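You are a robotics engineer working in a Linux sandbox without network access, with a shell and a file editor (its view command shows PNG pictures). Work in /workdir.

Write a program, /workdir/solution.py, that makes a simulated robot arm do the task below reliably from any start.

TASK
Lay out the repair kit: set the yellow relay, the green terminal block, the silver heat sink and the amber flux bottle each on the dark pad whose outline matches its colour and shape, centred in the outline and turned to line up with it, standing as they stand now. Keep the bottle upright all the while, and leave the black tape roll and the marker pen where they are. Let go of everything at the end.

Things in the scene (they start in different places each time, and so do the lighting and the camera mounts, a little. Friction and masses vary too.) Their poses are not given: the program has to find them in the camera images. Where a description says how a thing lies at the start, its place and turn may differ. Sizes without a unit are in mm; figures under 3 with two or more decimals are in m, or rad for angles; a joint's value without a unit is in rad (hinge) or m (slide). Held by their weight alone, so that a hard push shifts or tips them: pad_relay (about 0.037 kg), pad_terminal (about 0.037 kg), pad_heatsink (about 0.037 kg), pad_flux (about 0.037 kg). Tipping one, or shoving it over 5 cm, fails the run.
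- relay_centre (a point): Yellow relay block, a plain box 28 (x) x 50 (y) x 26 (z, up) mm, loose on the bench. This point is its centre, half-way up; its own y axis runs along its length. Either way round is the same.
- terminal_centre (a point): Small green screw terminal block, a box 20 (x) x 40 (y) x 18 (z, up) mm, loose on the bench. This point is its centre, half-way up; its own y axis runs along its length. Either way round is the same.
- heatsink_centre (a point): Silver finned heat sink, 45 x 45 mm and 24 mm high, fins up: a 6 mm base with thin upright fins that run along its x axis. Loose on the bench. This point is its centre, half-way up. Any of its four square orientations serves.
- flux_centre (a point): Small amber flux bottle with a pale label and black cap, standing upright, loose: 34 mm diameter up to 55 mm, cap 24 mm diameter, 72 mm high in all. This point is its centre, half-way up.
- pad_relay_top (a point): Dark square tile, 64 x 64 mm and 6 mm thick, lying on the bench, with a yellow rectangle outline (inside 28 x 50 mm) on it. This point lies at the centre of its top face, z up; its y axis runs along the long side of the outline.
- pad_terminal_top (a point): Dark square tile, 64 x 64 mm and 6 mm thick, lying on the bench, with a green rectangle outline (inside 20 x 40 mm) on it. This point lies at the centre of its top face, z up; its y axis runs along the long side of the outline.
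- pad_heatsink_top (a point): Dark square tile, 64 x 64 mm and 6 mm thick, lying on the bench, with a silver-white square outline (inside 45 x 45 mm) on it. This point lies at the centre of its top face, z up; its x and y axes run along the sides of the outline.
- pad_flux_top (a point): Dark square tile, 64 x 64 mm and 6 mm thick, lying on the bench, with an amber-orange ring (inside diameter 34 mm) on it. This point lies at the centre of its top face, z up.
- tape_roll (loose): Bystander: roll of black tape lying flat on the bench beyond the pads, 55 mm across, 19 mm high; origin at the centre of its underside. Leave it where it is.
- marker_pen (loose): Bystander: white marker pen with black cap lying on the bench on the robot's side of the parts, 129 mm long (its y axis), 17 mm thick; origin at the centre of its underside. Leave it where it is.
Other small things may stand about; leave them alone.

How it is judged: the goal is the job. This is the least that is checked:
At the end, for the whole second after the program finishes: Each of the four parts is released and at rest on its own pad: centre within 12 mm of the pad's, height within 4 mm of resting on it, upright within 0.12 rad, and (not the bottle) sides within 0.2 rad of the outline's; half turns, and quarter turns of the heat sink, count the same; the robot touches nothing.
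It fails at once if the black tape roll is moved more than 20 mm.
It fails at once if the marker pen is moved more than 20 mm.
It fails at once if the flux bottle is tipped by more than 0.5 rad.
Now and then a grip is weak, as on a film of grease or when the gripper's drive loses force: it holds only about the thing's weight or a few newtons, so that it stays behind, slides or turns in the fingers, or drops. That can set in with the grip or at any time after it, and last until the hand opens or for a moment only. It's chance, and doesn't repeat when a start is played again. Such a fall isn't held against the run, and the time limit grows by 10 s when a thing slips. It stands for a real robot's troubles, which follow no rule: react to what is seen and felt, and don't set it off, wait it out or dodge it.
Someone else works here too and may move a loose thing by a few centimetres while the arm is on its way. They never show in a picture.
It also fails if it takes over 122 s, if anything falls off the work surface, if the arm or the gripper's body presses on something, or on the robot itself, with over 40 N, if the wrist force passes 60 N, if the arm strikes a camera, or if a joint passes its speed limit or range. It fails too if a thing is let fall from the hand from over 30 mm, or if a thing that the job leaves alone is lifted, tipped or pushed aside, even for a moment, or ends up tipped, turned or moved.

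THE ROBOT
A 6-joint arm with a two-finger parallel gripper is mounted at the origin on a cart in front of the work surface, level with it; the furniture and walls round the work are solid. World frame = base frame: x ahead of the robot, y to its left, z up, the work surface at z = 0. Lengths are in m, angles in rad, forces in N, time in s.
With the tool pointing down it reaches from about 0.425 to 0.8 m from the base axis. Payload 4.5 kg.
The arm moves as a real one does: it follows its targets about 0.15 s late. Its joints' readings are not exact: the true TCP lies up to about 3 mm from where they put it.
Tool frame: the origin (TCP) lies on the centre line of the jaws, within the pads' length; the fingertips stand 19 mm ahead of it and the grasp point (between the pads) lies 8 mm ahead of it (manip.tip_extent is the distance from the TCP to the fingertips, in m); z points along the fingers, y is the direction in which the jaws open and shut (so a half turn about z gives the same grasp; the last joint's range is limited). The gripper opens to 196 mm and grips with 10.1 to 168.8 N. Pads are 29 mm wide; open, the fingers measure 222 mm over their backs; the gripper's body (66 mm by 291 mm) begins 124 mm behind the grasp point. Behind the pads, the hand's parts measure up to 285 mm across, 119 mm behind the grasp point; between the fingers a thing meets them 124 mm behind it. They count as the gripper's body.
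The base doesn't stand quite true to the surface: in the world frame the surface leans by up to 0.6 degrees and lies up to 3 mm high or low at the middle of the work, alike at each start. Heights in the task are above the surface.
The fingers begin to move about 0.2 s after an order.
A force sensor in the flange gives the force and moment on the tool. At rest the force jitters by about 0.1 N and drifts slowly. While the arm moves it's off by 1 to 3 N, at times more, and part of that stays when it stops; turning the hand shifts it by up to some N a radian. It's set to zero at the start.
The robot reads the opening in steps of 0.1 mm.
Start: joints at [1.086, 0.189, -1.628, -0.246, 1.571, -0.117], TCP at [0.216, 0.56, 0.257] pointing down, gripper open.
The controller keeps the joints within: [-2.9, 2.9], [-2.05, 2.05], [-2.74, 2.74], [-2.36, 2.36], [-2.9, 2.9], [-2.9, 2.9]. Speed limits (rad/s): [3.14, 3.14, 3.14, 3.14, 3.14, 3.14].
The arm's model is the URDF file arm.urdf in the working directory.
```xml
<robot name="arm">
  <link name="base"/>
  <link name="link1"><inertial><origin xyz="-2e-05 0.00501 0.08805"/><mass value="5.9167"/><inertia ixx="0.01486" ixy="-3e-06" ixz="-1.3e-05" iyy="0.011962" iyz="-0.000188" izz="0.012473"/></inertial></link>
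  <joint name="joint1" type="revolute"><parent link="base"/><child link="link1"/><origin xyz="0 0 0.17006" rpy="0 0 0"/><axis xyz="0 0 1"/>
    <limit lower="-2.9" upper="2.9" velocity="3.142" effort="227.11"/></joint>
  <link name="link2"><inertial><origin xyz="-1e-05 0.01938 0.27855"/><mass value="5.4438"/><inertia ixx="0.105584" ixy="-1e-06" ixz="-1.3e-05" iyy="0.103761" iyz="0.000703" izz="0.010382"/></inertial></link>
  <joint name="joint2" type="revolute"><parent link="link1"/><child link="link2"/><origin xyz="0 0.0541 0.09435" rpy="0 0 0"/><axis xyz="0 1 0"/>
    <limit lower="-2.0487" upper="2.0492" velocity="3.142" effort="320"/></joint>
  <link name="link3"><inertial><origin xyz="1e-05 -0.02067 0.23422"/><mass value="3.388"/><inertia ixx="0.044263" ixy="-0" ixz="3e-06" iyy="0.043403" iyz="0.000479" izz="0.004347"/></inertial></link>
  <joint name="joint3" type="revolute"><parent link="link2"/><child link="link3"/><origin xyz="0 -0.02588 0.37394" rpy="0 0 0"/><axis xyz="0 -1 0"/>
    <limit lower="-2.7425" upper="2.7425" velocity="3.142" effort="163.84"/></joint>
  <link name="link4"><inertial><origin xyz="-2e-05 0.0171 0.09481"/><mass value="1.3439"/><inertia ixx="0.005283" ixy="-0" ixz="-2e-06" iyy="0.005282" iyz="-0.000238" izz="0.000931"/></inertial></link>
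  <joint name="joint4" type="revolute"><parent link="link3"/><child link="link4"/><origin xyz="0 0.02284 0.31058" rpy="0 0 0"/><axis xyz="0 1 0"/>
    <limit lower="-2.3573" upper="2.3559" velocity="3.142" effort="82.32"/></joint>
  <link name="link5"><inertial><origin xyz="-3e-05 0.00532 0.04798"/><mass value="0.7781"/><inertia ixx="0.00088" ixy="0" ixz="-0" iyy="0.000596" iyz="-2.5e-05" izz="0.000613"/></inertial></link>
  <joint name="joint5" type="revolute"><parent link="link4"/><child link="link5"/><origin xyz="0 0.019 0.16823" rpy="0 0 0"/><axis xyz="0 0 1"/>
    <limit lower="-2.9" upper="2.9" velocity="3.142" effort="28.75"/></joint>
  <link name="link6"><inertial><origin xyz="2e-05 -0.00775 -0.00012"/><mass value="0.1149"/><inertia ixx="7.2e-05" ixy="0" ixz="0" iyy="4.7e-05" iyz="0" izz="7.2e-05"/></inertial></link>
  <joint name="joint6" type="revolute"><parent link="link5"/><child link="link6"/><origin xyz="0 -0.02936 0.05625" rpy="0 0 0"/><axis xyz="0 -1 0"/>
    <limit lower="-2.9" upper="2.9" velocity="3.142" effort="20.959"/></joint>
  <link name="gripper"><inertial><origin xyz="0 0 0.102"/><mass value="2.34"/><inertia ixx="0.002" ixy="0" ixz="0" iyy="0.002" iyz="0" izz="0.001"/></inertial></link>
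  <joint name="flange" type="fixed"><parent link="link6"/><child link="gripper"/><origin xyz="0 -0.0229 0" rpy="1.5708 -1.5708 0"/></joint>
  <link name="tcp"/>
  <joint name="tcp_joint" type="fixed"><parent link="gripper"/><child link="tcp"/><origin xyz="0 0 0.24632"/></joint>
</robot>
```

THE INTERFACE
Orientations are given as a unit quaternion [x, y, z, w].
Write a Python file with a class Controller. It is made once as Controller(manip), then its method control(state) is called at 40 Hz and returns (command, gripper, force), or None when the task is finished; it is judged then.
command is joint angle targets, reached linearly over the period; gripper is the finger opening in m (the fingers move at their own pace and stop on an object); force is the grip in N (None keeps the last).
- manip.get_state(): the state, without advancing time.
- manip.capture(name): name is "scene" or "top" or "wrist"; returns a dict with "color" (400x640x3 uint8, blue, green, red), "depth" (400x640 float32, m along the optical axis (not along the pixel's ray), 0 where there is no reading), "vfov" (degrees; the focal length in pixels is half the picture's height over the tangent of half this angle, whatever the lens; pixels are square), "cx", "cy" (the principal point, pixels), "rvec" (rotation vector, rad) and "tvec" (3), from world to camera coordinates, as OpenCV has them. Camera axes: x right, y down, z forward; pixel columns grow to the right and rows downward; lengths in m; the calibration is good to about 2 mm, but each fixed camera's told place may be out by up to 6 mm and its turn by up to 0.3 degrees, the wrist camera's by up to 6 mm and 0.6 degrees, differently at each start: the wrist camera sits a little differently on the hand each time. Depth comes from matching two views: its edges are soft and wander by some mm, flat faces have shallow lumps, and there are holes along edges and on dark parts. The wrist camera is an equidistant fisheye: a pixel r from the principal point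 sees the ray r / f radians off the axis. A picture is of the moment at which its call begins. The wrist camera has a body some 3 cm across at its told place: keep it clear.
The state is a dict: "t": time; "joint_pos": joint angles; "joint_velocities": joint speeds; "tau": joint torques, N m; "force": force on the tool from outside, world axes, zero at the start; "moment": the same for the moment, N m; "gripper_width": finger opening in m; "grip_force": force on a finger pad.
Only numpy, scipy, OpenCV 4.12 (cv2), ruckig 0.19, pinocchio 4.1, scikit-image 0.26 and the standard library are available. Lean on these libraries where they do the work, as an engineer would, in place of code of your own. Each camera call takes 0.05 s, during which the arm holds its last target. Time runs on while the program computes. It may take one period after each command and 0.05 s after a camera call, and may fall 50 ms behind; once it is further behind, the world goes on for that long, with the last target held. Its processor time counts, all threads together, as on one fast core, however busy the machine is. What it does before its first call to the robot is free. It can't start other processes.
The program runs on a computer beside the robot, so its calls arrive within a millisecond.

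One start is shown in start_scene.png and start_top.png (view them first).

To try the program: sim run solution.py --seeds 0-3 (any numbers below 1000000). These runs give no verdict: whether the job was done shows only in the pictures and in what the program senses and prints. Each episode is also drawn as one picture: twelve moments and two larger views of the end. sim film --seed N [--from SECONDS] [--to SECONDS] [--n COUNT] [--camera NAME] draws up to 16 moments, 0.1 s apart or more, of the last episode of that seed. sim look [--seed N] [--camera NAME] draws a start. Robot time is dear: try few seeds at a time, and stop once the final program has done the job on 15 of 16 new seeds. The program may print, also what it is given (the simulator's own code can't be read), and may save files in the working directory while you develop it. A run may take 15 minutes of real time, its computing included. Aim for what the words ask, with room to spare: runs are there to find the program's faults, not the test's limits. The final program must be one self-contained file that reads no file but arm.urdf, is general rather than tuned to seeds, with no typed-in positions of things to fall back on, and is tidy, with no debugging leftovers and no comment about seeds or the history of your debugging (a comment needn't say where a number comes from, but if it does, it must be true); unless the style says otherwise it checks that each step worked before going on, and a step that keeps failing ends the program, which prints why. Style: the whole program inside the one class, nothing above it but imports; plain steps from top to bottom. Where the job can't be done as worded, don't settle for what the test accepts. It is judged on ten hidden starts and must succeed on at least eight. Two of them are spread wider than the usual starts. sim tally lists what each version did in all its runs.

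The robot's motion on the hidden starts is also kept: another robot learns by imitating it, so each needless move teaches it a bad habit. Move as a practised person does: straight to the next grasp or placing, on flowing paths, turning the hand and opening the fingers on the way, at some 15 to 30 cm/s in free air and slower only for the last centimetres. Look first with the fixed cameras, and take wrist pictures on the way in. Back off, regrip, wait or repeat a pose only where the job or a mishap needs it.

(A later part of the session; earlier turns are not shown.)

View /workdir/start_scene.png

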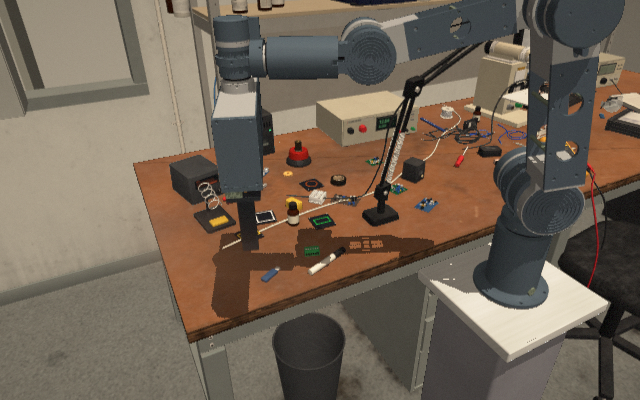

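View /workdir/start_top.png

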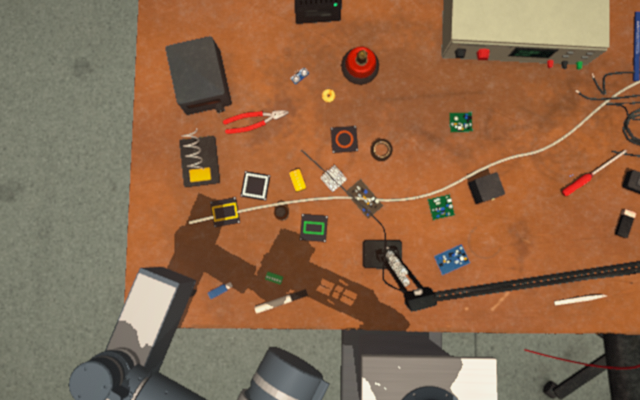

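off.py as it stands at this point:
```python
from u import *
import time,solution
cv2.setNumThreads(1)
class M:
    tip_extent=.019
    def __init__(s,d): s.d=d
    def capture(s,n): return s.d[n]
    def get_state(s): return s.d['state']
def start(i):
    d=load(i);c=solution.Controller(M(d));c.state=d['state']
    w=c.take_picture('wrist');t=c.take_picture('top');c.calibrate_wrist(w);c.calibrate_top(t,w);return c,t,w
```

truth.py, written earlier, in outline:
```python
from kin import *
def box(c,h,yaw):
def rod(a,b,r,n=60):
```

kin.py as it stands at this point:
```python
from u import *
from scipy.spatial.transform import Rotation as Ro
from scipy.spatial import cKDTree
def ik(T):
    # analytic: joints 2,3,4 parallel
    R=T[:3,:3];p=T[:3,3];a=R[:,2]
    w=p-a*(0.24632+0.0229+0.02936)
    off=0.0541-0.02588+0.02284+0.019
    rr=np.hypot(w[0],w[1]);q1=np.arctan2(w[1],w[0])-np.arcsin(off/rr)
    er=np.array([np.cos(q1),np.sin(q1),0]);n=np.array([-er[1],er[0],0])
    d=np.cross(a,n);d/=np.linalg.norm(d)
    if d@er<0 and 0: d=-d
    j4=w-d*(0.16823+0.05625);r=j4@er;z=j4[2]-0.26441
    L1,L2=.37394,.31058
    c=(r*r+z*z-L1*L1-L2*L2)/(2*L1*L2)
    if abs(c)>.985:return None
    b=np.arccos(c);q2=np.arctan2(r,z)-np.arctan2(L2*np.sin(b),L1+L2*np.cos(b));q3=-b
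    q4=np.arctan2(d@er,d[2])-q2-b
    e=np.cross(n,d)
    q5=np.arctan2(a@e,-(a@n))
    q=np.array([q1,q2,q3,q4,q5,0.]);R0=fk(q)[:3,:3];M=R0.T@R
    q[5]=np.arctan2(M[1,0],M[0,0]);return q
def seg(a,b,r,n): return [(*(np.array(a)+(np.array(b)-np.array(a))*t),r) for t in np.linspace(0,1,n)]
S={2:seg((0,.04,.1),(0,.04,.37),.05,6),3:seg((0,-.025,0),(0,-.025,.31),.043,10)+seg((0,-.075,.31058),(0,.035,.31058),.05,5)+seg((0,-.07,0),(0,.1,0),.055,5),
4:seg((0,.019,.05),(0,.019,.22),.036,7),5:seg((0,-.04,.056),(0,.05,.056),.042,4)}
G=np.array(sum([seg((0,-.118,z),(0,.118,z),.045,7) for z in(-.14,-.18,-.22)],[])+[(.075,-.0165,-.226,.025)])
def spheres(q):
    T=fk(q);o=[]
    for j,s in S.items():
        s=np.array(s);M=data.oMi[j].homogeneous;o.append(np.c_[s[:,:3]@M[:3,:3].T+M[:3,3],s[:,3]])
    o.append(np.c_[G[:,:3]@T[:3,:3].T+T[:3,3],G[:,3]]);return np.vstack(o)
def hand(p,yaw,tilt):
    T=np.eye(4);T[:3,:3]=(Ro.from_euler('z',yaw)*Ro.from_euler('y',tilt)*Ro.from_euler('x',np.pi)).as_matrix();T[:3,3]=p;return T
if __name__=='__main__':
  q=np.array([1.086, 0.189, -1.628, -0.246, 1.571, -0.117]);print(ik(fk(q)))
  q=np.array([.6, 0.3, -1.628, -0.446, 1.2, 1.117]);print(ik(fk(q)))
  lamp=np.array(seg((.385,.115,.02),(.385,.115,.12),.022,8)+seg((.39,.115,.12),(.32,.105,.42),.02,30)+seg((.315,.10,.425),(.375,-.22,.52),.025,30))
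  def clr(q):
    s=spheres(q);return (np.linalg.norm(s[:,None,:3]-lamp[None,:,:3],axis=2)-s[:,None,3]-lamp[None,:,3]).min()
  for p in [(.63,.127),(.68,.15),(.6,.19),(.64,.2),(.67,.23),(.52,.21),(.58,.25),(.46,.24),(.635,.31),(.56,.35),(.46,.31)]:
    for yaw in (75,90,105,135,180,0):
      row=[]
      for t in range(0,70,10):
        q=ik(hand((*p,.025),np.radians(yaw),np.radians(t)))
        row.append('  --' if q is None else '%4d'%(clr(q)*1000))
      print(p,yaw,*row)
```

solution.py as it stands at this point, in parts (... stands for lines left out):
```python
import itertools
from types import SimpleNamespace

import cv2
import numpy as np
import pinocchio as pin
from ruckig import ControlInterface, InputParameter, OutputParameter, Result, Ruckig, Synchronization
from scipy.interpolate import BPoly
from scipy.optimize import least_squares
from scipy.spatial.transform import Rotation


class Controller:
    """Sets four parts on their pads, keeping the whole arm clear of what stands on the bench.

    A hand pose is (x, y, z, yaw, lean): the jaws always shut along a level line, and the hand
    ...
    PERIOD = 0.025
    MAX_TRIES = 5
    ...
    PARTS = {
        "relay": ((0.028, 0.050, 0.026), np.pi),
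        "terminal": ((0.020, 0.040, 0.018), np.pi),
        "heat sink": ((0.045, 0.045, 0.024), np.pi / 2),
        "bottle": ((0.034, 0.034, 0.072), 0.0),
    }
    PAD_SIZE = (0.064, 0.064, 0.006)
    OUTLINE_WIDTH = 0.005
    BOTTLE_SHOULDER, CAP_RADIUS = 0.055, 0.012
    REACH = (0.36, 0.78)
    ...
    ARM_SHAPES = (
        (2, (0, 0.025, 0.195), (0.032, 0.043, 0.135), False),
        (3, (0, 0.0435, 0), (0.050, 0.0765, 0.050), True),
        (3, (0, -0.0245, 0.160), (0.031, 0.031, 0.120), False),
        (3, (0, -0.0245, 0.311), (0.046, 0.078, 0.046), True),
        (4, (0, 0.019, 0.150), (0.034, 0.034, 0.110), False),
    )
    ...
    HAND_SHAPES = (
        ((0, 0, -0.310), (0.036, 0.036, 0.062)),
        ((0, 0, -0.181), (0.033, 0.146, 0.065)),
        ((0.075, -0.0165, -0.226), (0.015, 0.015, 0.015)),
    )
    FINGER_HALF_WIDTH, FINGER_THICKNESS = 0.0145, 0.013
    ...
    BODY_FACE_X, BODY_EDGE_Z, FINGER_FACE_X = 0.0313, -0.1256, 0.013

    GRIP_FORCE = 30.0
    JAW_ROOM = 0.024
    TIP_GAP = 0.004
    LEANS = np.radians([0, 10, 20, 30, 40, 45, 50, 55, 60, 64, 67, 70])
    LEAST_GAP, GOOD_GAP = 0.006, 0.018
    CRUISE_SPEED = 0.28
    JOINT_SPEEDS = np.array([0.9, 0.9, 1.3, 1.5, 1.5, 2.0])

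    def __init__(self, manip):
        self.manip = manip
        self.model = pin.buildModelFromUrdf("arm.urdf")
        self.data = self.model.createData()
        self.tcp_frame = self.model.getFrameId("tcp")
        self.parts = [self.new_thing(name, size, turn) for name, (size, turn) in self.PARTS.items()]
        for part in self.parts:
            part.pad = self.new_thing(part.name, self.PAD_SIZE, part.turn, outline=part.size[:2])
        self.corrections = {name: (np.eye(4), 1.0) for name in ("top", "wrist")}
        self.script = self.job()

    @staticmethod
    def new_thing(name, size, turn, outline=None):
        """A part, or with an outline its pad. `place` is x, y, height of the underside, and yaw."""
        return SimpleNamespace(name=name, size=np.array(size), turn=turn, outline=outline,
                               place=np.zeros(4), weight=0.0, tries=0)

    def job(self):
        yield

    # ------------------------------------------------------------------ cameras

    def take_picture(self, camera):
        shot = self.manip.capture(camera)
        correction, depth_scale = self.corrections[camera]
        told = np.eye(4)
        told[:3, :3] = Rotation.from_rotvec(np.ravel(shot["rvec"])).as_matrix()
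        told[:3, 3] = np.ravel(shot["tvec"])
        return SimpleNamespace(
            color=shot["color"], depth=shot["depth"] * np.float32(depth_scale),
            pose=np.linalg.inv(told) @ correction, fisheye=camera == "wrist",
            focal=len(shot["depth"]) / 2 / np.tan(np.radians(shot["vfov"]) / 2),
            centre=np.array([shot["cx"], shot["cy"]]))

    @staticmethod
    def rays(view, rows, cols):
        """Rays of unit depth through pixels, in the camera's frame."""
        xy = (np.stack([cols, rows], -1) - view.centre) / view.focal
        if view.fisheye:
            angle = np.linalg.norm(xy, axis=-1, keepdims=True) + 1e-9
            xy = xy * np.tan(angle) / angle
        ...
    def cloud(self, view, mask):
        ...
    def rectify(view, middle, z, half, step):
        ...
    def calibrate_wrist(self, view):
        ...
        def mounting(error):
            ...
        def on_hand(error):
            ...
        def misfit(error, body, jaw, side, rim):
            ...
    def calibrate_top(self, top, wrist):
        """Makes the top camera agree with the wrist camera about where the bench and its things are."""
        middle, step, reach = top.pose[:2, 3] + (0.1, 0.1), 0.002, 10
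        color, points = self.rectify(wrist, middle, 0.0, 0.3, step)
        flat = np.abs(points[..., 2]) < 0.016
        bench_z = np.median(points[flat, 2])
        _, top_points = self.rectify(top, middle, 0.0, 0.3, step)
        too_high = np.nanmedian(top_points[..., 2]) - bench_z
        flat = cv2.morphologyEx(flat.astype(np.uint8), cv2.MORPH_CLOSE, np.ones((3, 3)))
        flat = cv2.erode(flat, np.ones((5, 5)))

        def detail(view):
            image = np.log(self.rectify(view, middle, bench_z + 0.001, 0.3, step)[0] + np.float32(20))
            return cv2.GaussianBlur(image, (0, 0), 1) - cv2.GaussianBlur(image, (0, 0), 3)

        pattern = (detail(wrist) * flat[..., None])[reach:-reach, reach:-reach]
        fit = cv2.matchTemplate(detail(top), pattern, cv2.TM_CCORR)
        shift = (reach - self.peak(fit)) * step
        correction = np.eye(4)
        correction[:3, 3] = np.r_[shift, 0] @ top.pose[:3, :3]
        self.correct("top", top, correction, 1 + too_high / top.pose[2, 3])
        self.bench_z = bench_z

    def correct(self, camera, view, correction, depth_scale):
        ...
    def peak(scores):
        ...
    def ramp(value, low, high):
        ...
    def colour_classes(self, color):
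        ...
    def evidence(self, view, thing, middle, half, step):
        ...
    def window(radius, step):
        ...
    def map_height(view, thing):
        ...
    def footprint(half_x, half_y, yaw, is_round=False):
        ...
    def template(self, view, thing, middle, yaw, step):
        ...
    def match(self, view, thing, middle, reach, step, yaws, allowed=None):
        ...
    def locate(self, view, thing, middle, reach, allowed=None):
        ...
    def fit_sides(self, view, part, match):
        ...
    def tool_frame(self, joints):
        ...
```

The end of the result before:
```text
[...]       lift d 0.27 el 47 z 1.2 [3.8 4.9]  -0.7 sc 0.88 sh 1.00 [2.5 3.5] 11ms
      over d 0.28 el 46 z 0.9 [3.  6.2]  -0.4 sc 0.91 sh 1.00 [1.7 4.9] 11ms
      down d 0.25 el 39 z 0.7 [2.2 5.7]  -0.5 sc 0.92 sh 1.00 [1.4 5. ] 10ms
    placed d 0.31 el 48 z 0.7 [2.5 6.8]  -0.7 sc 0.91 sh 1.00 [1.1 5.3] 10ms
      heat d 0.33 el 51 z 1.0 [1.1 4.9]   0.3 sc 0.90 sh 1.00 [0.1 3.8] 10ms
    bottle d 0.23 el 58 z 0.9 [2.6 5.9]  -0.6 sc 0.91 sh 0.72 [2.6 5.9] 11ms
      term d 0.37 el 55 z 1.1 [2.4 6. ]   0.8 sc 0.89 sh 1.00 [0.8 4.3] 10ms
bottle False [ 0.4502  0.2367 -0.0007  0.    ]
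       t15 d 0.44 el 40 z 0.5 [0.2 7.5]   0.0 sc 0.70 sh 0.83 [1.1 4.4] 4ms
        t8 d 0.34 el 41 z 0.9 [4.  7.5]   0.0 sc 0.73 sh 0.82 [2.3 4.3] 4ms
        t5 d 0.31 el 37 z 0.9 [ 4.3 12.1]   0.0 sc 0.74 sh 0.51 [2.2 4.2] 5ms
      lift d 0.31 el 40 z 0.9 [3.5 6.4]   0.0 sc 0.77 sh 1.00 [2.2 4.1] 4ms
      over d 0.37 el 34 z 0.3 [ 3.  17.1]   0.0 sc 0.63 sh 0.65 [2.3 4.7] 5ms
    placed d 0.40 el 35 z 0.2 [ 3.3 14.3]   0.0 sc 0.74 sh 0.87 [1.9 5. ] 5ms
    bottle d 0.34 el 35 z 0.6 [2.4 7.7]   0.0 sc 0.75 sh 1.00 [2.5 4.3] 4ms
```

```bash
cd /workdir; export OMP_NUM_THREADS=1 OPENBLAS_NUM_THREADS=1; python3 - <<'E'
s=open('solution.py').read()
s=s.replace("from scipy.interpolate import BPoly\n","from scipy.interpolate import BPoly, CubicSpline\nfrom scipy.ndimage import gaussian_filter1d, maximum_filter1d\n")
s=s.replace("place=np.zeros(4), weight=0.0, tries=0)","place=np.zeros(4), weight=0.0, misses=0, tries=0)")
s=s.replace('''    def job(self):
        yield
''','''    def control(self, state):
        self.state = state
        try:
            next(self.script)
        except StopIteration:
            return None
        except RuntimeError as reason:
            print(f"Stopped: {reason}.")
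            return None
        return self.solve_joints(self.pose[None])[0][0], self.opening, self.GRIP_FORCE

    # ------------------------------------------------------------------ the job

    def job(self):
        self.survey()
        while True:
            if any(thing.misses >= 2 for thing in self.things):
                yield from self.search()
            waiting = [part for part in self.parts if not self.is_placed(part)]
            if not waiting:
                yield from self.withdraw()
                if all(self.is_placed(part) and part.misses < 2 for part in self.parts):
                    break
                continue
            step = self.plan_step(waiting)
            step.part.tries += 1
            if step.part.tries > self.MAX_TRIES:
                raise RuntimeError(f"the {step.part.name} is not on its pad after {self.MAX_TRIES} tries")
            if (yield from self.pick_up(step)):
                yield from self.put_down(step)
        for part in self.parts:
            distance, angle = self.error_on_pad(part)
            print(f"The {part.name} is on its pad, {distance * 1000:.1f} mm and {angle:.2f} rad off.")

    def survey(self):
        """Calibrates the cameras, finds the parts and pads, and maps everything else as obstacles."""
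        tool = self.tool_frame(self.state["joint_pos"])
        self.home = self.pose = np.r_[tool[:3, 3], np.arctan2(tool[1, 0], tool[0, 0]), 0.0]
        self.opening = self.state["gripper_width"]
        top, wrist = self.take_picture("top"), self.take_picture("wrist")
        self.calibrate_wrist(wrist)
        self.calibrate_top(top, wrist)
        for thing in self.things:
            self.find_from_above(top, thing)
        self.map_obstacles(top, wrist)

    def pick_up(self, step):
        """Goes to the part, watching it on the way in, and grips it. Returns whether it is in the hand."""
        part, grasp = step.part, step.grasp
        width = grasp.width[0]

        def aim():
            return self.hand_poses(part, part.place, grasp, step.pick_turn)[0]

        def watch(view):
            self.observe(view, [part, part.pad] + [other for other in self.parts if other is not part])
            return part.misses < 2

        path = self.plan_path(aim(), part.size[2] + 0.012 - grasp.tip_height[0], width + self.JAW_ROOM)
        outcome = yield from self.move(path, watch, aim, opening=width + self.JAW_ROOM, touch_force=8.0)
        if outcome != "arrived" or not part.weight:
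            print(f"Reaching for the {part.name}: {outcome}, looking again.")
            yield from self.back_off()
            return False

        self.opening = 0.0
        yield
        step.path = self.plan_path(self.hand_poses(part, step.goal.place, grasp, step.put_turn)[0], 0.012, width, step)
        gripped = yield from self.wait_until(lambda: self.state["grip_force"] > 0.8 * self.GRIP_FORCE, 0.8)
        if not gripped or abs(self.state["gripper_width"] - width) > 0.004:
            print(f"The grip on the {part.name} is not sound, gripping again.")
            yield from self.let_go(width)
            part.weight = 0.0
            return False
        return True

    def put_down(self, step):
        """Carries the part to its goal, watching that it stays in the hand, and sets it down by touch."""
        part, grasp, goal = step.part, step.grasp, step.goal
        width = self.state["gripper_width"]
        first = self.take_picture("wrist")
        pixels = self.pixels_of(first, part)
        press = np.array([0, 0, 0.0015, 0, 0])

        def aim():
            return self.hand_poses(part, goal.place, grasp, step.put_turn)[0] - press

        def watch(view):
            self.observe(view, [part.pad] + [other for other in self.parts if other is not part])
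            now = view.depth[pixels]
            step.slip = np.percentile(np.abs(now - first.depth[pixels])[now > 0], 70)
            return True

        def is_held():
            return self.state["gripper_width"] > width - 0.004

        outcome = yield from self.move(step.path, watch, aim, touch_force=3.5, is_held=is_held)
        part.weight = 0.0
        if outcome in ("arrived", "touched"):
            part.place = goal.place + (0, 0, 0, step.put_turn - step.pick_turn)
            part.place[2] += goal.size[2]
            yield from self.let_go(width)
        else:
            print(f"Carrying the {part.name}: {outcome}.")
            part.misses = 2
            yield from self.let_go(width)

    def let_go(self, width):
        self.opening = width + 0.6 * self.JAW_ROOM
        yield

    def back_off(self):
        """Rises a little, to where the wrist camera has a good view of what is under the hand."""
        goal = self.pose.copy()
        goal[2] = max(goal[2], self.bench_z + 0.09)
        yield from self.move(self.plan_path(goal, 0.0, self.opening), lambda view: self.observe(view, self.things))

    def withdraw(self):
        yield from self.back_off()

    def search(self):
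        raise RuntimeError("lost " + str([(t.name, t.outline) for t in self.things if t.misses >= 2]))
        yield

    def error_on_pad(self, part):
        """How far the part is from the middle of its pad, and how far turned from the outline."""
        error = part.place - part.pad.place
        return np.hypot(*error[:2]), abs(self.wrap(error[3], part.turn))

    def is_placed(self, part):
        distance, angle = self.error_on_pad(part)
        return distance < 0.006 and angle < 0.1

    @staticmethod
    def wrap(angle, period):
        return (angle + period / 2) % period - period / 2 if period else 0.0

    # ------------------------------------------------------------------ moving

    def wait_until(self, condition, timeout):
        deadline = self.state["t"] + timeout
        while not condition() and self.state["t"] < deadline:
            yield
        return condition()

    def move(self, path, watch, aim=None, opening=None, touch_force=None, is_held=None):
        """Follows a path, taking wrist pictures on the way and bending its end to wherever `aim` points.

        Returns "arrived", or why it stopped: "touched", "dropped", "moved" or "lost".
        """
        if is_held is None:
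            yield from self.wait_until(lambda: self.state["gripper_width"] > self.opening - 0.006, 0.8)
        # The generator's axes are the time along the path, and the bend in x, y, z and yaw.
        generator, given, result = Ruckig(5, self.PERIOD), InputParameter(5), OutputParameter(5)
        given.synchronization = Synchronization.No
        given.current_position, given.target_position = [0.0] * 5, [path.end, 0, 0, 0, 0]
        given.max_velocity = [1.0, 0.05, 0.05, 0.03, 0.5]
        given.max_acceleration = [5.0, 0.4, 0.4, 0.3, 4.0]
        given.max_jerk = [50.0, 4.0, 4.0, 3.0, 40.0]
        looks, looked, outcome, forces = list(path.looks), False, "arrived", []
        status, along, deadline = Result.Working, 0.0, np.inf
        while self.state["t"] < deadline:
            # A picture holds the target for two periods: one is made up before it and one after.
            look = bool(looks) and along >= looks[0] and outcome == "arrived"
            for _ in range(2 if look or looked else 1):
                status = generator.update(given, result)
                result.pass_to_input(given)
            along, *bend = result.new_position
            self.pose = path.pose(min(along, path.end)) + (*bend, 0.0)
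            if opening is not None and along >= path.clear:
                self.opening = opening
            yield

            trouble, looked = None, look
            height = self.tool_frame(self.state["joint_pos"])[2, 3]
            forces.append(self.state["force"][2])
            if touch_force and along > path.descent and forces[-1] - np.median(forces[-14:-4]) > touch_force:
                self.pose[2] = height
                return "touched"
            if is_held and not is_held():
                trouble = "dropped"
            elif look:
                looks = [time for time in looks if time > along]
                if watch(self.take_picture("wrist")) is False:
                    trouble = "lost"
                elif aim and along >= path.clear:
                    bend = (aim() - path.pose(path.end))[:4]
                    if np.linalg.norm(bend[:3]) > 0.012 or abs(bend[3]) > 0.25:
                        trouble = "moved"
                    else:
                        given.target_position, status = [path.end, *bend], Result.Working
            if trouble and outcome == "arrived":
                outcome, status = trouble, Result.Working
                given.control_interface = ControlInterface.Velocity
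            if status == Result.Finished:
                if is_held is None or outcome != "arrived" or height - self.pose[2] < 0.0008:
                    break
                deadline = min(deadline, self.state["t"] + 0.4)
        return outcome

    # ------------------------------------------------------------------ planning paths

    def plan_path(self, goal, descent, opening, carried=None):
        """The quickest clear path to a hand pose: straight up, over in an arc, and straight down."""
        start, up = self.pose, np.array([0, 0, 1.0, 0, 0])
        others = [part for part in self.parts if carried is None or part is not carried.part]
        groups = [self.obstacles, np.vstack([self.points_of(part, part.place) for part in others])]
        rise = 0.012 if carried else self.rise_needed()
        if np.hypot(*(goal - start)[:2]) < 1e-6 and goal[2] >= start[2]:
            rise = min(rise, goal[2] - start[2])
        held = self.held_shape(carried.part, carried.grasp) if carried else None
        openings = np.full(25, opening) if carried else np.r_[[self.opening] * 3, [opening] * 22]
        sideways = np.cross((goal - start)[:3], (0, 0, 1.0))
        sideways /= np.linalg.norm(sideways) + 1e-9
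        bulges = [np.zeros(5)] + [np.r_[sideways * size, 0, 0] for size in (0.08, -0.08, 0.18, -0.18)]
        bulges += [np.array([0, 0, 0, yaw, lean]) for yaw, lean in ((0.7, 0), (-0.7, 0), (0, 0.7), (0, -0.7))
                   if not (carried and lean)]
        low, high = start + rise * up, goal + descent * up
        best = None
        for bulge, arc in itertools.product(bulges, (0.025, 0.05, 0.085, 0.13)):
            first = low + up * (min(arc, max(high[2] + arc - low[2], 0.015)) if rise else 0.0)
            last = high + up * (arc if descent else 0.0)
            if not descent:
                first = low
            curve = BPoly(np.array([low, first, (first + last) / 2 + bulge, last, high])[:, None], [0, 1])
            poses = np.vstack([np.linspace(start, low, 8, endpoint=False), curve(np.linspace(0, 1, 48, endpoint=False)),
                               np.linspace(high, goal, 17)])
            joints, reachable = self.solve_joints(poses)
            if not reachable.all():
                continue
            gaps = self.gaps(joints[::3], openings, groups, held)
            if (gaps.min(1) < np.minimum(self.LEAST_GAP, gaps[:, [0, -1]].min(1)) - 0.0015).any():
                continue
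            cost = self.travel_time(poses[:-1], joints[:-1], poses[1:], joints[1:]).sum()
            crowding = self.crowding(gaps[:, 3:19]).sum(0) - self.crowding(gaps[:, [0, -1]].min(1)).sum()
            cost += 0.5 * np.maximum(crowding, 0).max()
            if best is None or cost < best[0]:
                best = cost, poses, joints, gaps[0]
            if crowding.max() < 0.1:
                break
        if best is None:
            raise RuntimeError("there is no clear path for the arm")
        return self.time_path(*best[1:], 0.014 if carried else 0.045 if descent else self.CRUISE_SPEED)

    def rise_needed(self):
        """How far the open hand must go straight up to be above the parts next to it."""
        tips = self.pose[2] - self.tip_drop(self.pose[4])
        near = [part for part in self.parts if np.hypot(*(part.place - self.pose)[:2]) < 0.05]
        return max([part.place[2] + part.size[2] + 0.004 - tips for part in near] + [0.0])

    def time_path(self, poses, joints, gaps, final_speed):
        """Gives a path its timing: brisk in the open, slower near obstacles and over the last centimetres."""
        lengths = np.linalg.norm(np.diff(poses[:, :3], axis=0), axis=1)
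        done = np.cumsum(lengths) - lengths / 2
        left = lengths.sum() - done
        gap = np.interp(np.arange(len(lengths)), np.arange(len(gaps)) * 3, gaps)
        speed = np.minimum.reduce([np.full(len(done), self.CRUISE_SPEED), 0.1 + 4 * done, 0.04 + 12 * gap,
                                   final_speed + 4.5 * np.maximum(left - 0.003, 0)])
        turning = (np.abs(np.diff(joints, axis=0)) / self.JOINT_SPEEDS).max(1)
        turning = gaussian_filter1d(maximum_filter1d(turning, 3), 1.5) * (turning > 0)
        times = np.r_[0, np.cumsum(np.maximum(lengths / speed, turning) + 1e-6)]
        keep = np.r_[True, np.diff(times) > 2e-6]
        keep[-1] |= keep.sum() < 2
        last_look = np.interp(-0.015, -left, times[1:])
        looks = [time for time in np.arange(last_look, 0.1, -0.35)[::-1]]
        return SimpleNamespace(pose=CubicSpline(times[keep], poses[keep]), end=times[keep][-1], clear=times[10],
                               descent=times[54], looks=looks)

    def travel_time(self, pose_a, joints_a, pose_b, joints_b):
        """A rough time for going from one hand pose to another."""
        return np.hypot(np.linalg.norm((pose_b - pose_a)[..., :3], axis=-1) / self.CRUISE_SPEED,
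                        np.linalg.norm((joints_b - joints_a) / self.JOINT_SPEEDS, axis=-1))

    def crowding(self, gaps):
        """The cost, in seconds, put on passing this close to something."""
        return (np.maximum(self.GOOD_GAP - gaps, 0) / 0.007) ** 2

    # ------------------------------------------------------------------ planning grasps

    def tip_drop(self, lean):
        """How far the fingers' lowest corner is below the TCP."""
        return self.manip.tip_extent * np.cos(lean) + self.FINGER_HALF_WIDTH * np.sin(lean)

    def grasps(self, part):
        """The ways to hold a part, and for each the hand's turns (from the part's yaw) that give it."""
        rows = []
        for axis in range(2 if part.turn == np.pi else 1):
            for lean in self.LEANS:
                for off_centre in (0.0, 0.007) if part.turn and lean > 0.95 else (0.0,):
                    rows.append((axis, lean, 0.008 * np.sin(lean) + off_centre, 0.6 * axis + lean + 100 * off_centre))
        axis, lean, shift, cost = np.array(rows).T
        return SimpleNamespace(
            lean=lean, shift=shift, cost=cost, width=part.size[axis.astype(int)],
            tip_height=np.full(len(rows), self.TIP_GAP if part.turn else 0.022),
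            turns=(1 - axis[:, None]) * np.pi / 2 + np.arange(0, 2 * np.pi - 0.01, part.turn or np.pi / 12))

    @staticmethod
    def subset(grasps, rows):
        return SimpleNamespace(**{name: values[rows] for name, values in vars(grasps).items()})

    def hand_poses(self, part, place, grasps, turns):
        """The hand's poses for the given grasps and turns when the part stands at `place`."""
        yaw = np.zeros(len(grasps.lean)) + place[3] + turns
        return np.stack([place[0] + grasps.shift * np.cos(yaw), place[1] + grasps.shift * np.sin(yaw),
                         place[2] + grasps.tip_height + self.tip_drop(grasps.lean), yaw, grasps.lean], -1)

    def held_shape(self, part, grasp):
        """The held part as a box in the tool frame: centre, half sizes, turn."""
        lean, width = grasp.lean[0], grasp.width[0]
        turn = Rotation.from_euler("y", lean).as_matrix()
        centre = turn @ (-grasp.shift[0], 0, grasp.tip_height[0] + self.tip_drop(lean) - part.size[2] / 2)
        return centre, np.array([part.size[:2].sum() - width, width, part.size[2]]) / 2, turn

    def rate_grasps(self, part, place, grasps):
        """Poses, joints and costs of every grasp and turn at a place: alone, and for each other part's two places."""
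        shape = grasps.turns.shape
        each = self.subset(grasps, np.repeat(np.arange(shape[0]), shape[1]))
        turns = self.wrap(place[3] + grasps.turns.ravel() - np.arctan2(place[1], place[0]), 2 * np.pi)
        turns += np.arctan2(place[1], place[0]) - place[3]
        poses = self.hand_poses(part, place, each, turns)
        joints, usable = self.solve_joints(poses)
        lifted, can_lift = self.solve_joints(poses + (0, 0, 0.035 if part.turn else 0.07, 0, 0))
        usable &= can_lift
        pads = [self.points_of(other.pad, other.pad.place) for other in self.parts if not self.is_over(place, other.pad)]
        groups = [self.obstacles, np.vstack(pads)]
        for other in self.parts:
            groups += [self.points_of(other, spot)[:0 if other is part else None]
                       for spot in (other.place, self.resting_place(other.pad))]
        gaps = np.zeros((len(groups), len(poses)))
        opening = each.width[usable] + self.JAW_ROOM
        gaps[:, usable] = self.gaps(joints[usable], opening, groups)
        gaps[0, usable] = np.minimum(gaps[0, usable], self.gaps(lifted[usable], opening, [self.tall_obstacles])[0])
        gaps[1] *= 2
        costs = np.where(gaps < self.LEAST_GAP, np.inf, self.crowding(gaps)).reshape(-1, *shape)
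        return SimpleNamespace(poses=poses.reshape(*shape, 5), joints=joints.reshape(*shape, 6),
                               turns=turns.reshape(shape), fixed=costs[0] + costs[1],
                               others=costs[2:].reshape(len(self.parts), 2, *shape))

    @staticmethod
    def resting_place(goal):
        return goal.place + (0, 0, goal.size[2], 0)

    def best_transfer(self, grasps, pick, put, placed, pose, joints):
        """Cost, grasp, and turns at both ends of the cheapest transfer once the parts in `placed` have gone."""
        state = np.arange(len(placed)), np.array(placed, int)
        pick_cost = pick.fixed + pick.others[state].sum(0) + self.travel_time(pose, joints, pick.poses, pick.joints)
        put_cost = put.fixed + put.others[state].sum(0)
        if not hasattr(put, "carry"):
            put.carry = self.travel_time(pick.poses[:, :, None], pick.joints[:, :, None],
                                         put.poses[:, None], put.joints[:, None])
        total = grasps.cost[:, None, None] + pick_cost[:, :, None] + put_cost[:, None] + put.carry
        best = np.unravel_index(total.argmin(), total.shape)
        return total[best], best, pick_cost.min() + put_cost.min()

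    def plan_step(self, waiting):
        """Finds the best order for the parts still waiting, and returns the first transfer of it."""
        options = {}
        for part in waiting:
            grasps = self.grasps(part)
            options[part.name] = (grasps, self.rate_grasps(part, part.place, grasps),
                                  self.rate_grasps(part, self.resting_place(part.pad), grasps))
        plans = []
        for order in itertools.permutations(waiting):
            pose, joints, placed, total = self.pose, self.state["joint_pos"], [False] * len(self.parts), 0.0
            for count, part in enumerate(order):
                grasps, pick, put = options[part.name]
                cost, (row, _, col), apart = self.best_transfer(grasps, pick, put, placed, pose, joints)
                if np.isfinite(cost):
                    pose, joints = put.poses[row, col], put.joints[row, col]
                total += min(cost, apart + self.REGRASP_COST, 1000.0 - 100 * count)
                placed[list(self.PARTS).index(part.name)] = True
            plans.append((total, order[0]))
        part = min(plans, key=lambda plan: plan[0])[1]
        grasps, pick, put = options[part.name]
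        now = [False] * len(self.parts), self.pose, self.state["joint_pos"]
        goal, (cost, best, apart) = part.pad, self.best_transfer(grasps, pick, put, *now)
        if not np.isfinite(apart):
            raise RuntimeError(f"the arm cannot reach the {part.name} or its pad without hitting something")
        if cost > apart + self.REGRASP_COST:
            goal, put, best = self.plan_stopover(part, grasps, pick, put, now)
        row, pick_col, put_col = best
        return SimpleNamespace(part=part, goal=goal, grasp=self.subset(grasps, [row]), total=min(p[0] for p in plans),
                               pick_turn=pick.turns[row, pick_col], put_turn=put.turns[row, put_col])

    def plan_stopover(self, part, grasps, pick, put, now):
        """Finds a free spot on the bench where the part can be gripped afresh in a way that suits its pad."""
        taken = np.vstack([self.obstacles] + [self.points_of(thing, thing.place) for thing in self.things if thing is not part])
        spots = part.place[:2] + np.mgrid[-7:8, -7:8].reshape(2, -1).T * 0.03
        room = cKDTree(taken[:, :2]).query(spots)[0]
        spots = spots[(room > np.hypot(*part.size[:2]) / 2 + 0.015) & self.on_bench(*spots.T)]
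        detour = 1.2 * np.linalg.norm(spots - part.place[:2], axis=1) + np.linalg.norm(spots - part.pad.place[:2], axis=1)
        put_cost = put.fixed + put.others[:, 0].sum(0) + grasps.cost[:, None]
        rows = np.argsort(put_cost.min(1))[:3]
        few, found = self.subset(grasps, rows), []
        for spot, turn in itertools.product(spots[np.argsort(detour)], (0.0, 0.5) if part.turn else (0.0,)):
            goal = self.new_thing(part.name, (0, 0, 0), part.turn)
            goal.place = np.r_[spot, self.bench_z, part.pad.place[3] + turn]
            again = self.rate_grasps(part, goal.place, few)
            second = ((again.fixed + again.others[:, 0].sum(0)).min(1) + put_cost[rows].min(1)).min()
            if np.isfinite(second):
                there = self.rate_grasps(part, goal.place, grasps)
                first, best, _ = self.best_transfer(grasps, pick, there, *now)
                if np.isfinite(first):
                    found.append((first + second, goal, there, best))
            if len(found) == 5:
                break
        if not found:
            raise RuntimeError(f"there is no way to hold the {part.name} that suits both its place and its pad")
        return min(found, key=lambda option: option[0])[1:]

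    # ------------------------------------------------------------------ obstacles

    def map_obstacles(self, top, wrist):
        """Keeps as points whatever stands on the bench besides the robot, the parts and the pads."""
        step = 0.004
        color, points = self.rectify(top, self.work_middle, self.bench_z + 0.005, 0.44, step)
        c = self.colour_classes(color)
        height = cv2.medianBlur(np.nan_to_num(points[..., 2] - self.bench_z, nan=0.02).astype(np.float32), 3)
        ticks = (np.arange(len(color)) - len(color) // 2) * step
        x, y = np.meshgrid(self.work_middle[0] + ticks, self.work_middle[1] + ticks, indexing="ij")
        bench = cv2.morphologyEx(((height > -0.03) & (height < 0.015)).astype(np.uint8), cv2.MORPH_CLOSE, np.ones((25, 25)))
        self.bench_cells = cv2.erode(bench, np.ones((25, 25))), step
        clutter = ((c.brown < 0.5) | (height > 0.013)) & (height > -0.02) & (height < 0.05)
        flat = np.dstack([x, y, self.bench_z + np.maximum(height + 0.003, 0.008)])
        clutter &= ~self.is_known(flat, 0.006)
        clutter = cv2.morphologyEx(clutter.astype(np.uint8), cv2.MORPH_OPEN, np.ones((3, 3))) > 0
        found = [flat[clutter]]

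        for view in (top, wrist):
            valid = view.depth > (0.2 if view.fisheye else 0)
            valid[1::2] &= not view.fisheye
            cloud = self.cloud(view, valid)
            raised = (cloud[:, 2] > self.bench_z + 0.035) & (np.linalg.norm(cloud[:, :2], axis=1) < 1.0)
            rows, cols = (index[raised] for index in np.nonzero(valid))
            cloud = cloud[raised]
            robot = np.zeros(valid.shape, np.uint8)
            own = self.distance_to_robot(cloud) < 0.03
            robot[rows[own], cols[own]] = 1
            robot |= view.fisheye & (view.depth > 0) & (view.depth <= 0.2)
            keep = cv2.dilate(robot, np.ones((15, 15)))[rows, cols] == 0
            found.append(cloud[keep & ~self.is_known(cloud, 0.015) & (cloud[:, 0] > 0.15) & (cloud[:, 1] > -0.12)])
        points = np.vstack(found)
        lower = points[(points[:, 2] < self.bench_z + 0.15) & (points[:, 2] > self.bench_z + 0.035)]
        points = np.vstack([points] + [lower * (1, 1, share) for share in (0.7, 0.4)])
        cell = np.where(points[:, 2:] > 0.3, 0.005, 0.009)
        points = points[np.argsort(-points[:, 2])]
        cell = np.where(points[:, 2:] > 0.3, 0.005, 0.009)
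        _, kept = np.unique(np.floor(points / cell) @ (1e6, 1e3, 1), return_index=True)
        self.obstacles = points[kept].astype(np.float32)
        self.tall_obstacles = self.obstacles[self.obstacles[:, 2] > self.bench_z + 0.12]

    def on_bench(self, x, y):
        """Whether places are well inside the bench's edges and within the arm's reach."""
        cells, step = self.bench_cells
        row, col = (np.clip(np.rint((value - middle) / step).astype(int) + len(cells) // 2, 0, len(cells) - 1)
                    for value, middle in zip((x, y), self.work_middle))
        return (cells[row, col] > 0) & self.in_reach(x, y)

    def in_reach(self, x, y):
        return (np.hypot(x, y) > self.REACH[0]) & (np.hypot(x, y) < self.REACH[1])

    def is_known(self, points, margin):
        """Which points belong to a part or a pad."""
        known = np.zeros(points.shape[:-1], bool)
        for thing in self.things:
            local = (points[..., :2] - thing.place[:2]) @ Rotation.from_euler("z", thing.place[3]).as_matrix()[:2, :2]
            extra = 0.006 if thing.turn == 0 else 0.0
            known |= (np.abs(local) < thing.size[:2] / 2 + margin + extra).all(-1) & (points[..., 2] < thing.size[2] + 0.04)
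        return known

    def is_over(self, place, pad):
        return np.hypot(*(place - pad.place)[:2]) < 0.045

    def points_of(self, thing, place):
        """Points on the sides and top of a part or pad standing at `place`."""
        ring = self.footprint(*thing.size[:2] / 2, place[3], thing.turn == 0)[::2 if thing.turn == 0 else 1]
        if thing.turn:
            ring = np.linspace(ring, np.roll(ring, 1, 0), 5, endpoint=False).reshape(-1, 2)
        top = thing.size[2]
        levels = [(1.0, z) for z in np.arange(top, 0.005, -0.015)] + [(0.5, top)]
        return np.vstack([np.c_[ring * scale, np.full(len(ring), z)] for scale, z in levels]) + place[:3]

    def shapes(self, joints, opening, held=None):
        """The robot's boxes and cylinders for rows of joint angles: centres, axes, half sizes, kind."""
        frames = np.empty((len(joints), 4, 4, 4))
        for row, q in zip(frames, joints):
            row[0] = self.tool_frame(q)
            row[1:] = [self.data.oMi[joint].homogeneous for joint in (2, 3, 4)]
        opening = np.broadcast_to(opening, len(joints))[:, None]
        listed = [(joint - 1, centre, half, "cylinder" if is_round else "arm")
                  for joint, centre, half, is_round in self.ARM_SHAPES]
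        listed += [(0, centre, half, "hand") for centre, half in self.HAND_SHAPES]
        listed.append((0, (0, 0, -0.113), (0.026, 0.045, 0.006) + opening * (0, 0.5, 0), "hand"))
        for side in (1, -1):
            listed.append((0, (0, 0, -0.045) + (opening + self.FINGER_THICKNESS) * (0, side / 2, 0),
                           (self.FINGER_HALF_WIDTH, self.FINGER_THICKNESS / 2, 0.045 + self.manip.tip_extent), "finger"))
        if held:
            listed.append((0, held[0], held[1], "held"))
        for frame, centre, half, kind in listed:
            axes = frames[:, frame, :3, :3]
            centre = frames[:, frame, :3, 3] + (axes @ np.broadcast_to(centre, (len(joints), 3))[..., None])[..., 0]
            yield centre, axes @ held[2] if kind == "held" else axes, np.broadcast_to(half, centre.shape), kind

    @staticmethod
    def distances(centre, axes, half, kind, points):
        """Distances from points to a shape in each of its poses; 0 inside it."""
        local = (axes.transpose(0, 2, 1).reshape(-1, 3).astype(np.float32) @ points.T.astype(np.float32))
        local = local.reshape(len(axes), 3, -1)
        local -= (centre[:, None] @ axes).transpose(0, 2, 1).astype(np.float32)
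        if kind == "cylinder":
            local[:, 0], local[:, 2] = np.sqrt(local[:, 0] ** 2 + local[:, 2] ** 2), 0
        local = np.maximum(np.abs(local) - half[..., None].astype(np.float32), 0)
        return np.sqrt(np.einsum("ijk,ijk->ik", local, local))

    def distance_to_robot(self, points):
        shapes = self.shapes(self.state["joint_pos"][None], self.state["gripper_width"])
        return np.min([self.distances(*shape, points)[0] for shape in shapes], 0)

    def gaps(self, joints, opening, groups, held=None):
        """The robot's least distance to each group of points, per row of joints. The bench joins the first."""
        far = self.GOOD_GAP + 0.004
        gaps = np.full((len(groups), len(joints)), far)
        if not len(joints):
            return gaps
        points = np.vstack(groups).astype(np.float32)
        owner = np.repeat(np.arange(len(groups)), [len(group) for group in groups])
        for centre, axes, half, kind in self.shapes(joints, opening, held):
            extent = (np.abs(axes) @ half[..., None])[..., 0]
            if kind not in ("finger", "held"):
                gaps[0] = np.minimum(gaps[0], centre[:, 2] - extent[:, 2] - self.bench_z)
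            near = np.nonzero(((points > (centre - extent).min(0) - far) & (points < (centre + extent).max(0) + far)).all(1))[0]
            if len(near):
                present, starts = np.unique(owner[near], return_index=True)
                least = np.minimum.reduceat(self.distances(centre, axes, half, kind, points[near]), starts, 1)
                gaps[present] = np.minimum(gaps[present], least.T)
        return gaps
''')
s=s.replace("from scipy.spatial.transform","from scipy.spatial import cKDTree\nfrom scipy.spatial.transform")
s=s.replace("    CRUISE_SPEED","    REGRASP_COST = 9.0\n    CRUISE_SPEED",1)
s=s.replace("        self.corrections = {","        self.things = [part.pad for part in self.parts] + self.parts\n        self.corrections = {")
s=s.replace('''        shot = self.manip.capture(camera)
''','''        state, shot = self.manip.get_state(), self.manip.capture(camera)
''').replace('''centre=np.array([shot["cx"], shot["cy"]]))''','''centre=np.array([shot["cx"], shot["cy"]]), joints=state["joint_pos"], opening=state["gripper_width"])''')
s=s.replace("        self.bench_z = bench_z\n","        self.bench_z, self.work_middle = float(bench_z), middle\n")
s=s.replace("top.pose[:2, 3] + (0.1, 0.1), 0.002","top.pose[:2, 3] - top.pose[:2, 2] * top.pose[2, 3] / top.pose[2, 2], 0.002").replace(", 0.3, step)",", 0.36, step)")
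s=s.replace('''    @staticmethod
    def ramp(''','''    def find_from_above(self, view, thing):
        thing.place[2] = self.bench_z
        match = self.locate(view, thing, self.work_middle, 0.34, self.in_reach)
        if match.score * match.share < 0.45:
            raise RuntimeError(f"the {thing.name}{' pad' if thing.outline else ''} is nowhere to be seen")
        thing.place[[0, 1, 3]] = *match.xy, match.yaw
        thing.weight, thing.misses = 0.0, 0

    def observe(self, view, things):
        """Updates the places of those things that a wrist picture shows."""
        for thing in things:
            eye = view.pose[:3, 3] - thing.place[:3]
            distance = np.linalg.norm(eye)
            if distance > 0.42 or eye[2] < 0.3 * distance:
                continue
            if thing.outline and any(self.is_over(part.place, thing) for part in self.parts):
                continue
            bench = self.bench_height(view, thing.place[:2])
            if bench is None:
                continue
            on_pad = not thing.outline and any(self.is_over(thing.place, part.pad) for part in self.parts)
            trial = SimpleNamespace(**{**vars(thing), "place": thing.place.copy()})
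            trial.place[2] = bench + on_pad * self.PAD_SIZE[2]
            yaws = thing.place[3] + (np.linspace(-0.18, 0.18, 7) if thing.turn else np.zeros(1))
            match = self.match(view, trial, thing.place[:2], 0.008, 0.001, yaws)
            if match.share < 0.65:
                continue
            if match.score < 0.6 or np.abs(match.xy - thing.place[:2]).max() > 0.007 or abs(match.yaw - thing.place[3]) > 0.16:
                match = self.locate(view, trial, thing.place[:2], 0.065)
                if match.score < 0.6 or match.share < 0.65:
                    thing.misses += 1
                    continue
            xy = match.xy if thing.outline else self.fit_sides(view, trial, match)
            place = np.r_[xy, trial.place[2], thing.place[3] + self.wrap(match.yaw - thing.place[3], thing.turn)]
            if np.hypot(*(place - thing.place)[:2]) > 0.005 or abs(place[3] - thing.place[3]) > 0.12:
                thing.weight = 0.0
            weight = (match.share * eye[2] / distance ** 2) ** 3
            thing.weight = 0.5 * thing.weight + weight
            thing.place += (place - thing.place) * weight / thing.weight
            thing.misses = 0

    def bench_height(self, view, middle):
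        """The height of the bare bench around a place, or None if too little of it shows."""
        color, points = self.rectify(view, middle, self.bench_z, 0.08, 0.004)
        bare = (self.colour_classes(color).brown > 0.9) & (np.abs(points[..., 2] - self.bench_z) < 0.008)
        return np.median(points[bare, 2]) if bare.sum() > 100 else None

    def pixels_of(self, view, part):
        """Rows and columns of pixels well inside the image of a part that stands between the fingers."""
        mask = (view.depth > 0.15) & (view.depth < 0.28)
        mask[:, :280] = mask[:, 400:] = mask[:150] = False
        points = self.cloud(view, mask)
        tool = self.tool_frame(view.joints)
        inside = (np.abs((points - tool[:3, 3]) @ tool[:3, 1]) < view.opening / 2 - 0.002)
        inside &= (np.hypot(*(points - part.place[:3]).T[:2]) < 0.035) & (points[:, 2] > part.place[2] + 0.005)
        mask[mask] = inside
        mask = cv2.morphologyEx(mask.astype(np.uint8), cv2.MORPH_CLOSE, np.ones((3, 3)))
        return np.nonzero(cv2.erode(mask, np.ones((5, 5))) & (view.depth > 0))

    @staticmethod
    def ramp(''')
s+='''
    def solve_joints(self, poses):
        """Joint angles for rows of hand poses, elbow up, and which of them are safely within reach."""
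        links = [placement.translation for placement in self.model.jointPlacements[1:]]
        shoulder_z, offset = links[0][2] + links[1][2], sum(link[1] for link in links[:5])
        upper, fore, wrist = links[2][2], links[3][2], links[4][2] + links[5][2]
        hand = -links[5][1] + np.linalg.norm(self.model.frames[self.tcp_frame].placement.translation)

        yaw, lean = poses[:, 3], poses[:, 4]
        tool_z = -np.c_[np.sin(lean) * np.cos(yaw), np.sin(lean) * np.sin(yaw), np.cos(lean)]
        tool_x = np.c_[np.cos(lean) * np.cos(yaw), np.cos(lean) * np.sin(yaw), -np.sin(lean)]
        x, y, z = (poses[:, :3] - hand * tool_z).T
        radius = np.sqrt(np.maximum(x ** 2 + y ** 2 - offset ** 2, 1e-6))
        base = np.arctan2(y, x) - np.arctan2(offset, radius)
        outward = np.c_[np.cos(base), np.sin(base), np.zeros(len(base))]
        normal = outward[:, [1, 0, 2]] * (-1, 1, 0)
        pitch = np.arctan2(-tool_z[:, 2], (tool_z * outward).sum(1))
        link = outward * np.sin(pitch)[:, None] + np.cos(pitch)[:, None] * (0, 0, 1)
        reach, rise = radius - wrist * np.sin(pitch), z - wrist * np.cos(pitch) - shoulder_z
        bend = np.arccos(np.clip((reach ** 2 + rise ** 2 - upper ** 2 - fore ** 2) / (2 * upper * fore), -1, 1))
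        shoulder = np.arctan2(reach, rise) - np.arctan2(fore * np.sin(bend), upper + fore * np.cos(bend))
        joints = np.c_[base, shoulder, -bend, pitch - shoulder - bend, np.arccos(-(tool_z * normal).sum(1)),
                       np.arctan2((tool_x * np.cross(tool_z, link)).sum(1), (tool_x * link).sum(1))]
        # These bounds also keep the hand away from the arm, and the arm away from its singular poses.
        inside = (joints > (-2.8, -0.6, -2.5, -1.5, 0.25, -2.75)) & (joints < (2.8, 1.9, -0.35, 1.5, 2.8, 2.75))
        return joints, inside.all(1) & (radius > 0.36)
'''
s=s.replace("self.hand_poses(part, step.goal.place, grasp, step.put_turn)","self.hand_poses(part, self.resting_place(step.goal), grasp, step.put_turn)").replace("self.hand_poses(part, goal.place, grasp, step.put_turn)","self.hand_poses(part, self.resting_place(goal), grasp, step.put_turn)")
open('solution.py','w').write(s)
E
cat > t3.py <<'E'
from off import *
import truth,sys
def setup(i):
    d=load(i);c=solution.Controller(M(d));c.state=dict(d['state']);c.survey();return c
def dry(c,verb=True):
    out=[];n=0;worst=1;T=0
    while (w:=[p for p in c.parts if not c.is_placed(p)]):
        n+=1
        if n>9: raise RuntimeError('loop')
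        t=time.process_time();s=c.plan_step(w);t1=time.process_time();p=s.part;g=s.grasp
        a=c.hand_poses(p,p.place,g,s.pick_turn)[0];b=c.hand_poses(p,c.resting_place(s.goal),g,s.put_turn)[0]
        p1=c.plan_path(a,p.size[2]+.012-g.tip_height[0],g.width[0]+c.JAW_ROOM);c.pose=a;t2=time.process_time()
        p2=c.plan_path(b,.012,g.width[0],s);c.pose=b;t3=time.process_time();c.opening=g.width[0]+.014
        c.state['joint_pos']=c.solve_joints(b[None])[0][0]
        p.place=c.resting_place(s.goal)+(0,0,0,s.put_turn-s.pick_turn)
        cl=min(truth.clr(q) for P in(p1,p2) for q in c.solve_joints(P.pose(np.linspace(0,P.end,10)))[0]) if verb else 1;worst=min(worst,cl);T+=p1.end+p2.end+1.2
        out.append('%s%s L%d%s w%d y%d>%d %.1f+%.1fs c%d [%d %d %d]'%(p.name[:4],'*'if s.goal is not p.pad else'',np.degrees(g.lean[0]),'o'*int(g.shift[0]>.009),g.width[0]*1e3,np.degrees(a[3]),np.degrees(b[3]),p1.end,p2.end,cl*1e3,(t1-t)*1e3,(t2-t1)*1e3,(t3-t2)*1e3))
    return out,worst,T
if __name__=='__main__':
  for i in range(32):
    t=time.process_time();c=setup(i);t=time.process_time()-t
    if i==0:
        q=np.array([.6,.3,-1.6,-.4,1.2,1.1]);print(truth.ik(truth.hand((.5,.3,.03),1.2,.7)),c.solve_joints(np.array([[.5,.3,.03,1.2,.7]])),t,len(c.obstacles))
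    if i<2:
        O=c.obstacles;cv2.imwrite(f'o{i}.png',np.hstack([plot(np.c_[O,(O[:,2]>.03)*1+(O[:,2]>.12)],1,0,(-.15,.75),(.1,1.),'',1000,.1)[:,::1],plot(O,0,2,(.1,1.),(-.1,.8),'',1000,.1)]))
    try: o,w,T=dry(c);print(i,'%.0fs'%T,' | '.join(o))
    except RuntimeError as e: print(i,'FAIL',e)
E
python3 t3.py
```

View /workdir/o0.png

```text
[ 0.6052  0.8275 -1.1775  0.1749  1.2015 -0.4775] (array([[ 0.6052,  0.8275, -1.1775,  0.1749,  1.2015, -0.4775]]), array([ True])) 0.328183636 6007
Traceback (most recent call last):
  File "/workdir/t3.py", line 26, in <module>
    try: o,w,T=dry(c);print(i,'%.0fs'%T,' | '.join(o))
               ~~~^^^
  File "/workdir/t3.py", line 12, in dry
    p1=c.plan_path(a,p.size[2]+.012-g.tip_height[0],g.width[0]+c.JAW_ROOM);c.pose=a;t2=time.process_time()
  File "/workdir/solution.py", line 290, in plan_path
    rise = 0.012 if carried else self.rise_needed()
                                 ~~~~~~~~~~~~~~~~^^
  File "/workdir/solution.py", line 330, in rise_needed
    near = [part for part in self.parts if np.hypot(*(part.place - self.pose)[:2]) < 0.05]
                                                      ~~~~~~~~~~~^~~~~~~~~~~
ValueError: operands could not be broadcast together with shapes (4,) (5,)
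```

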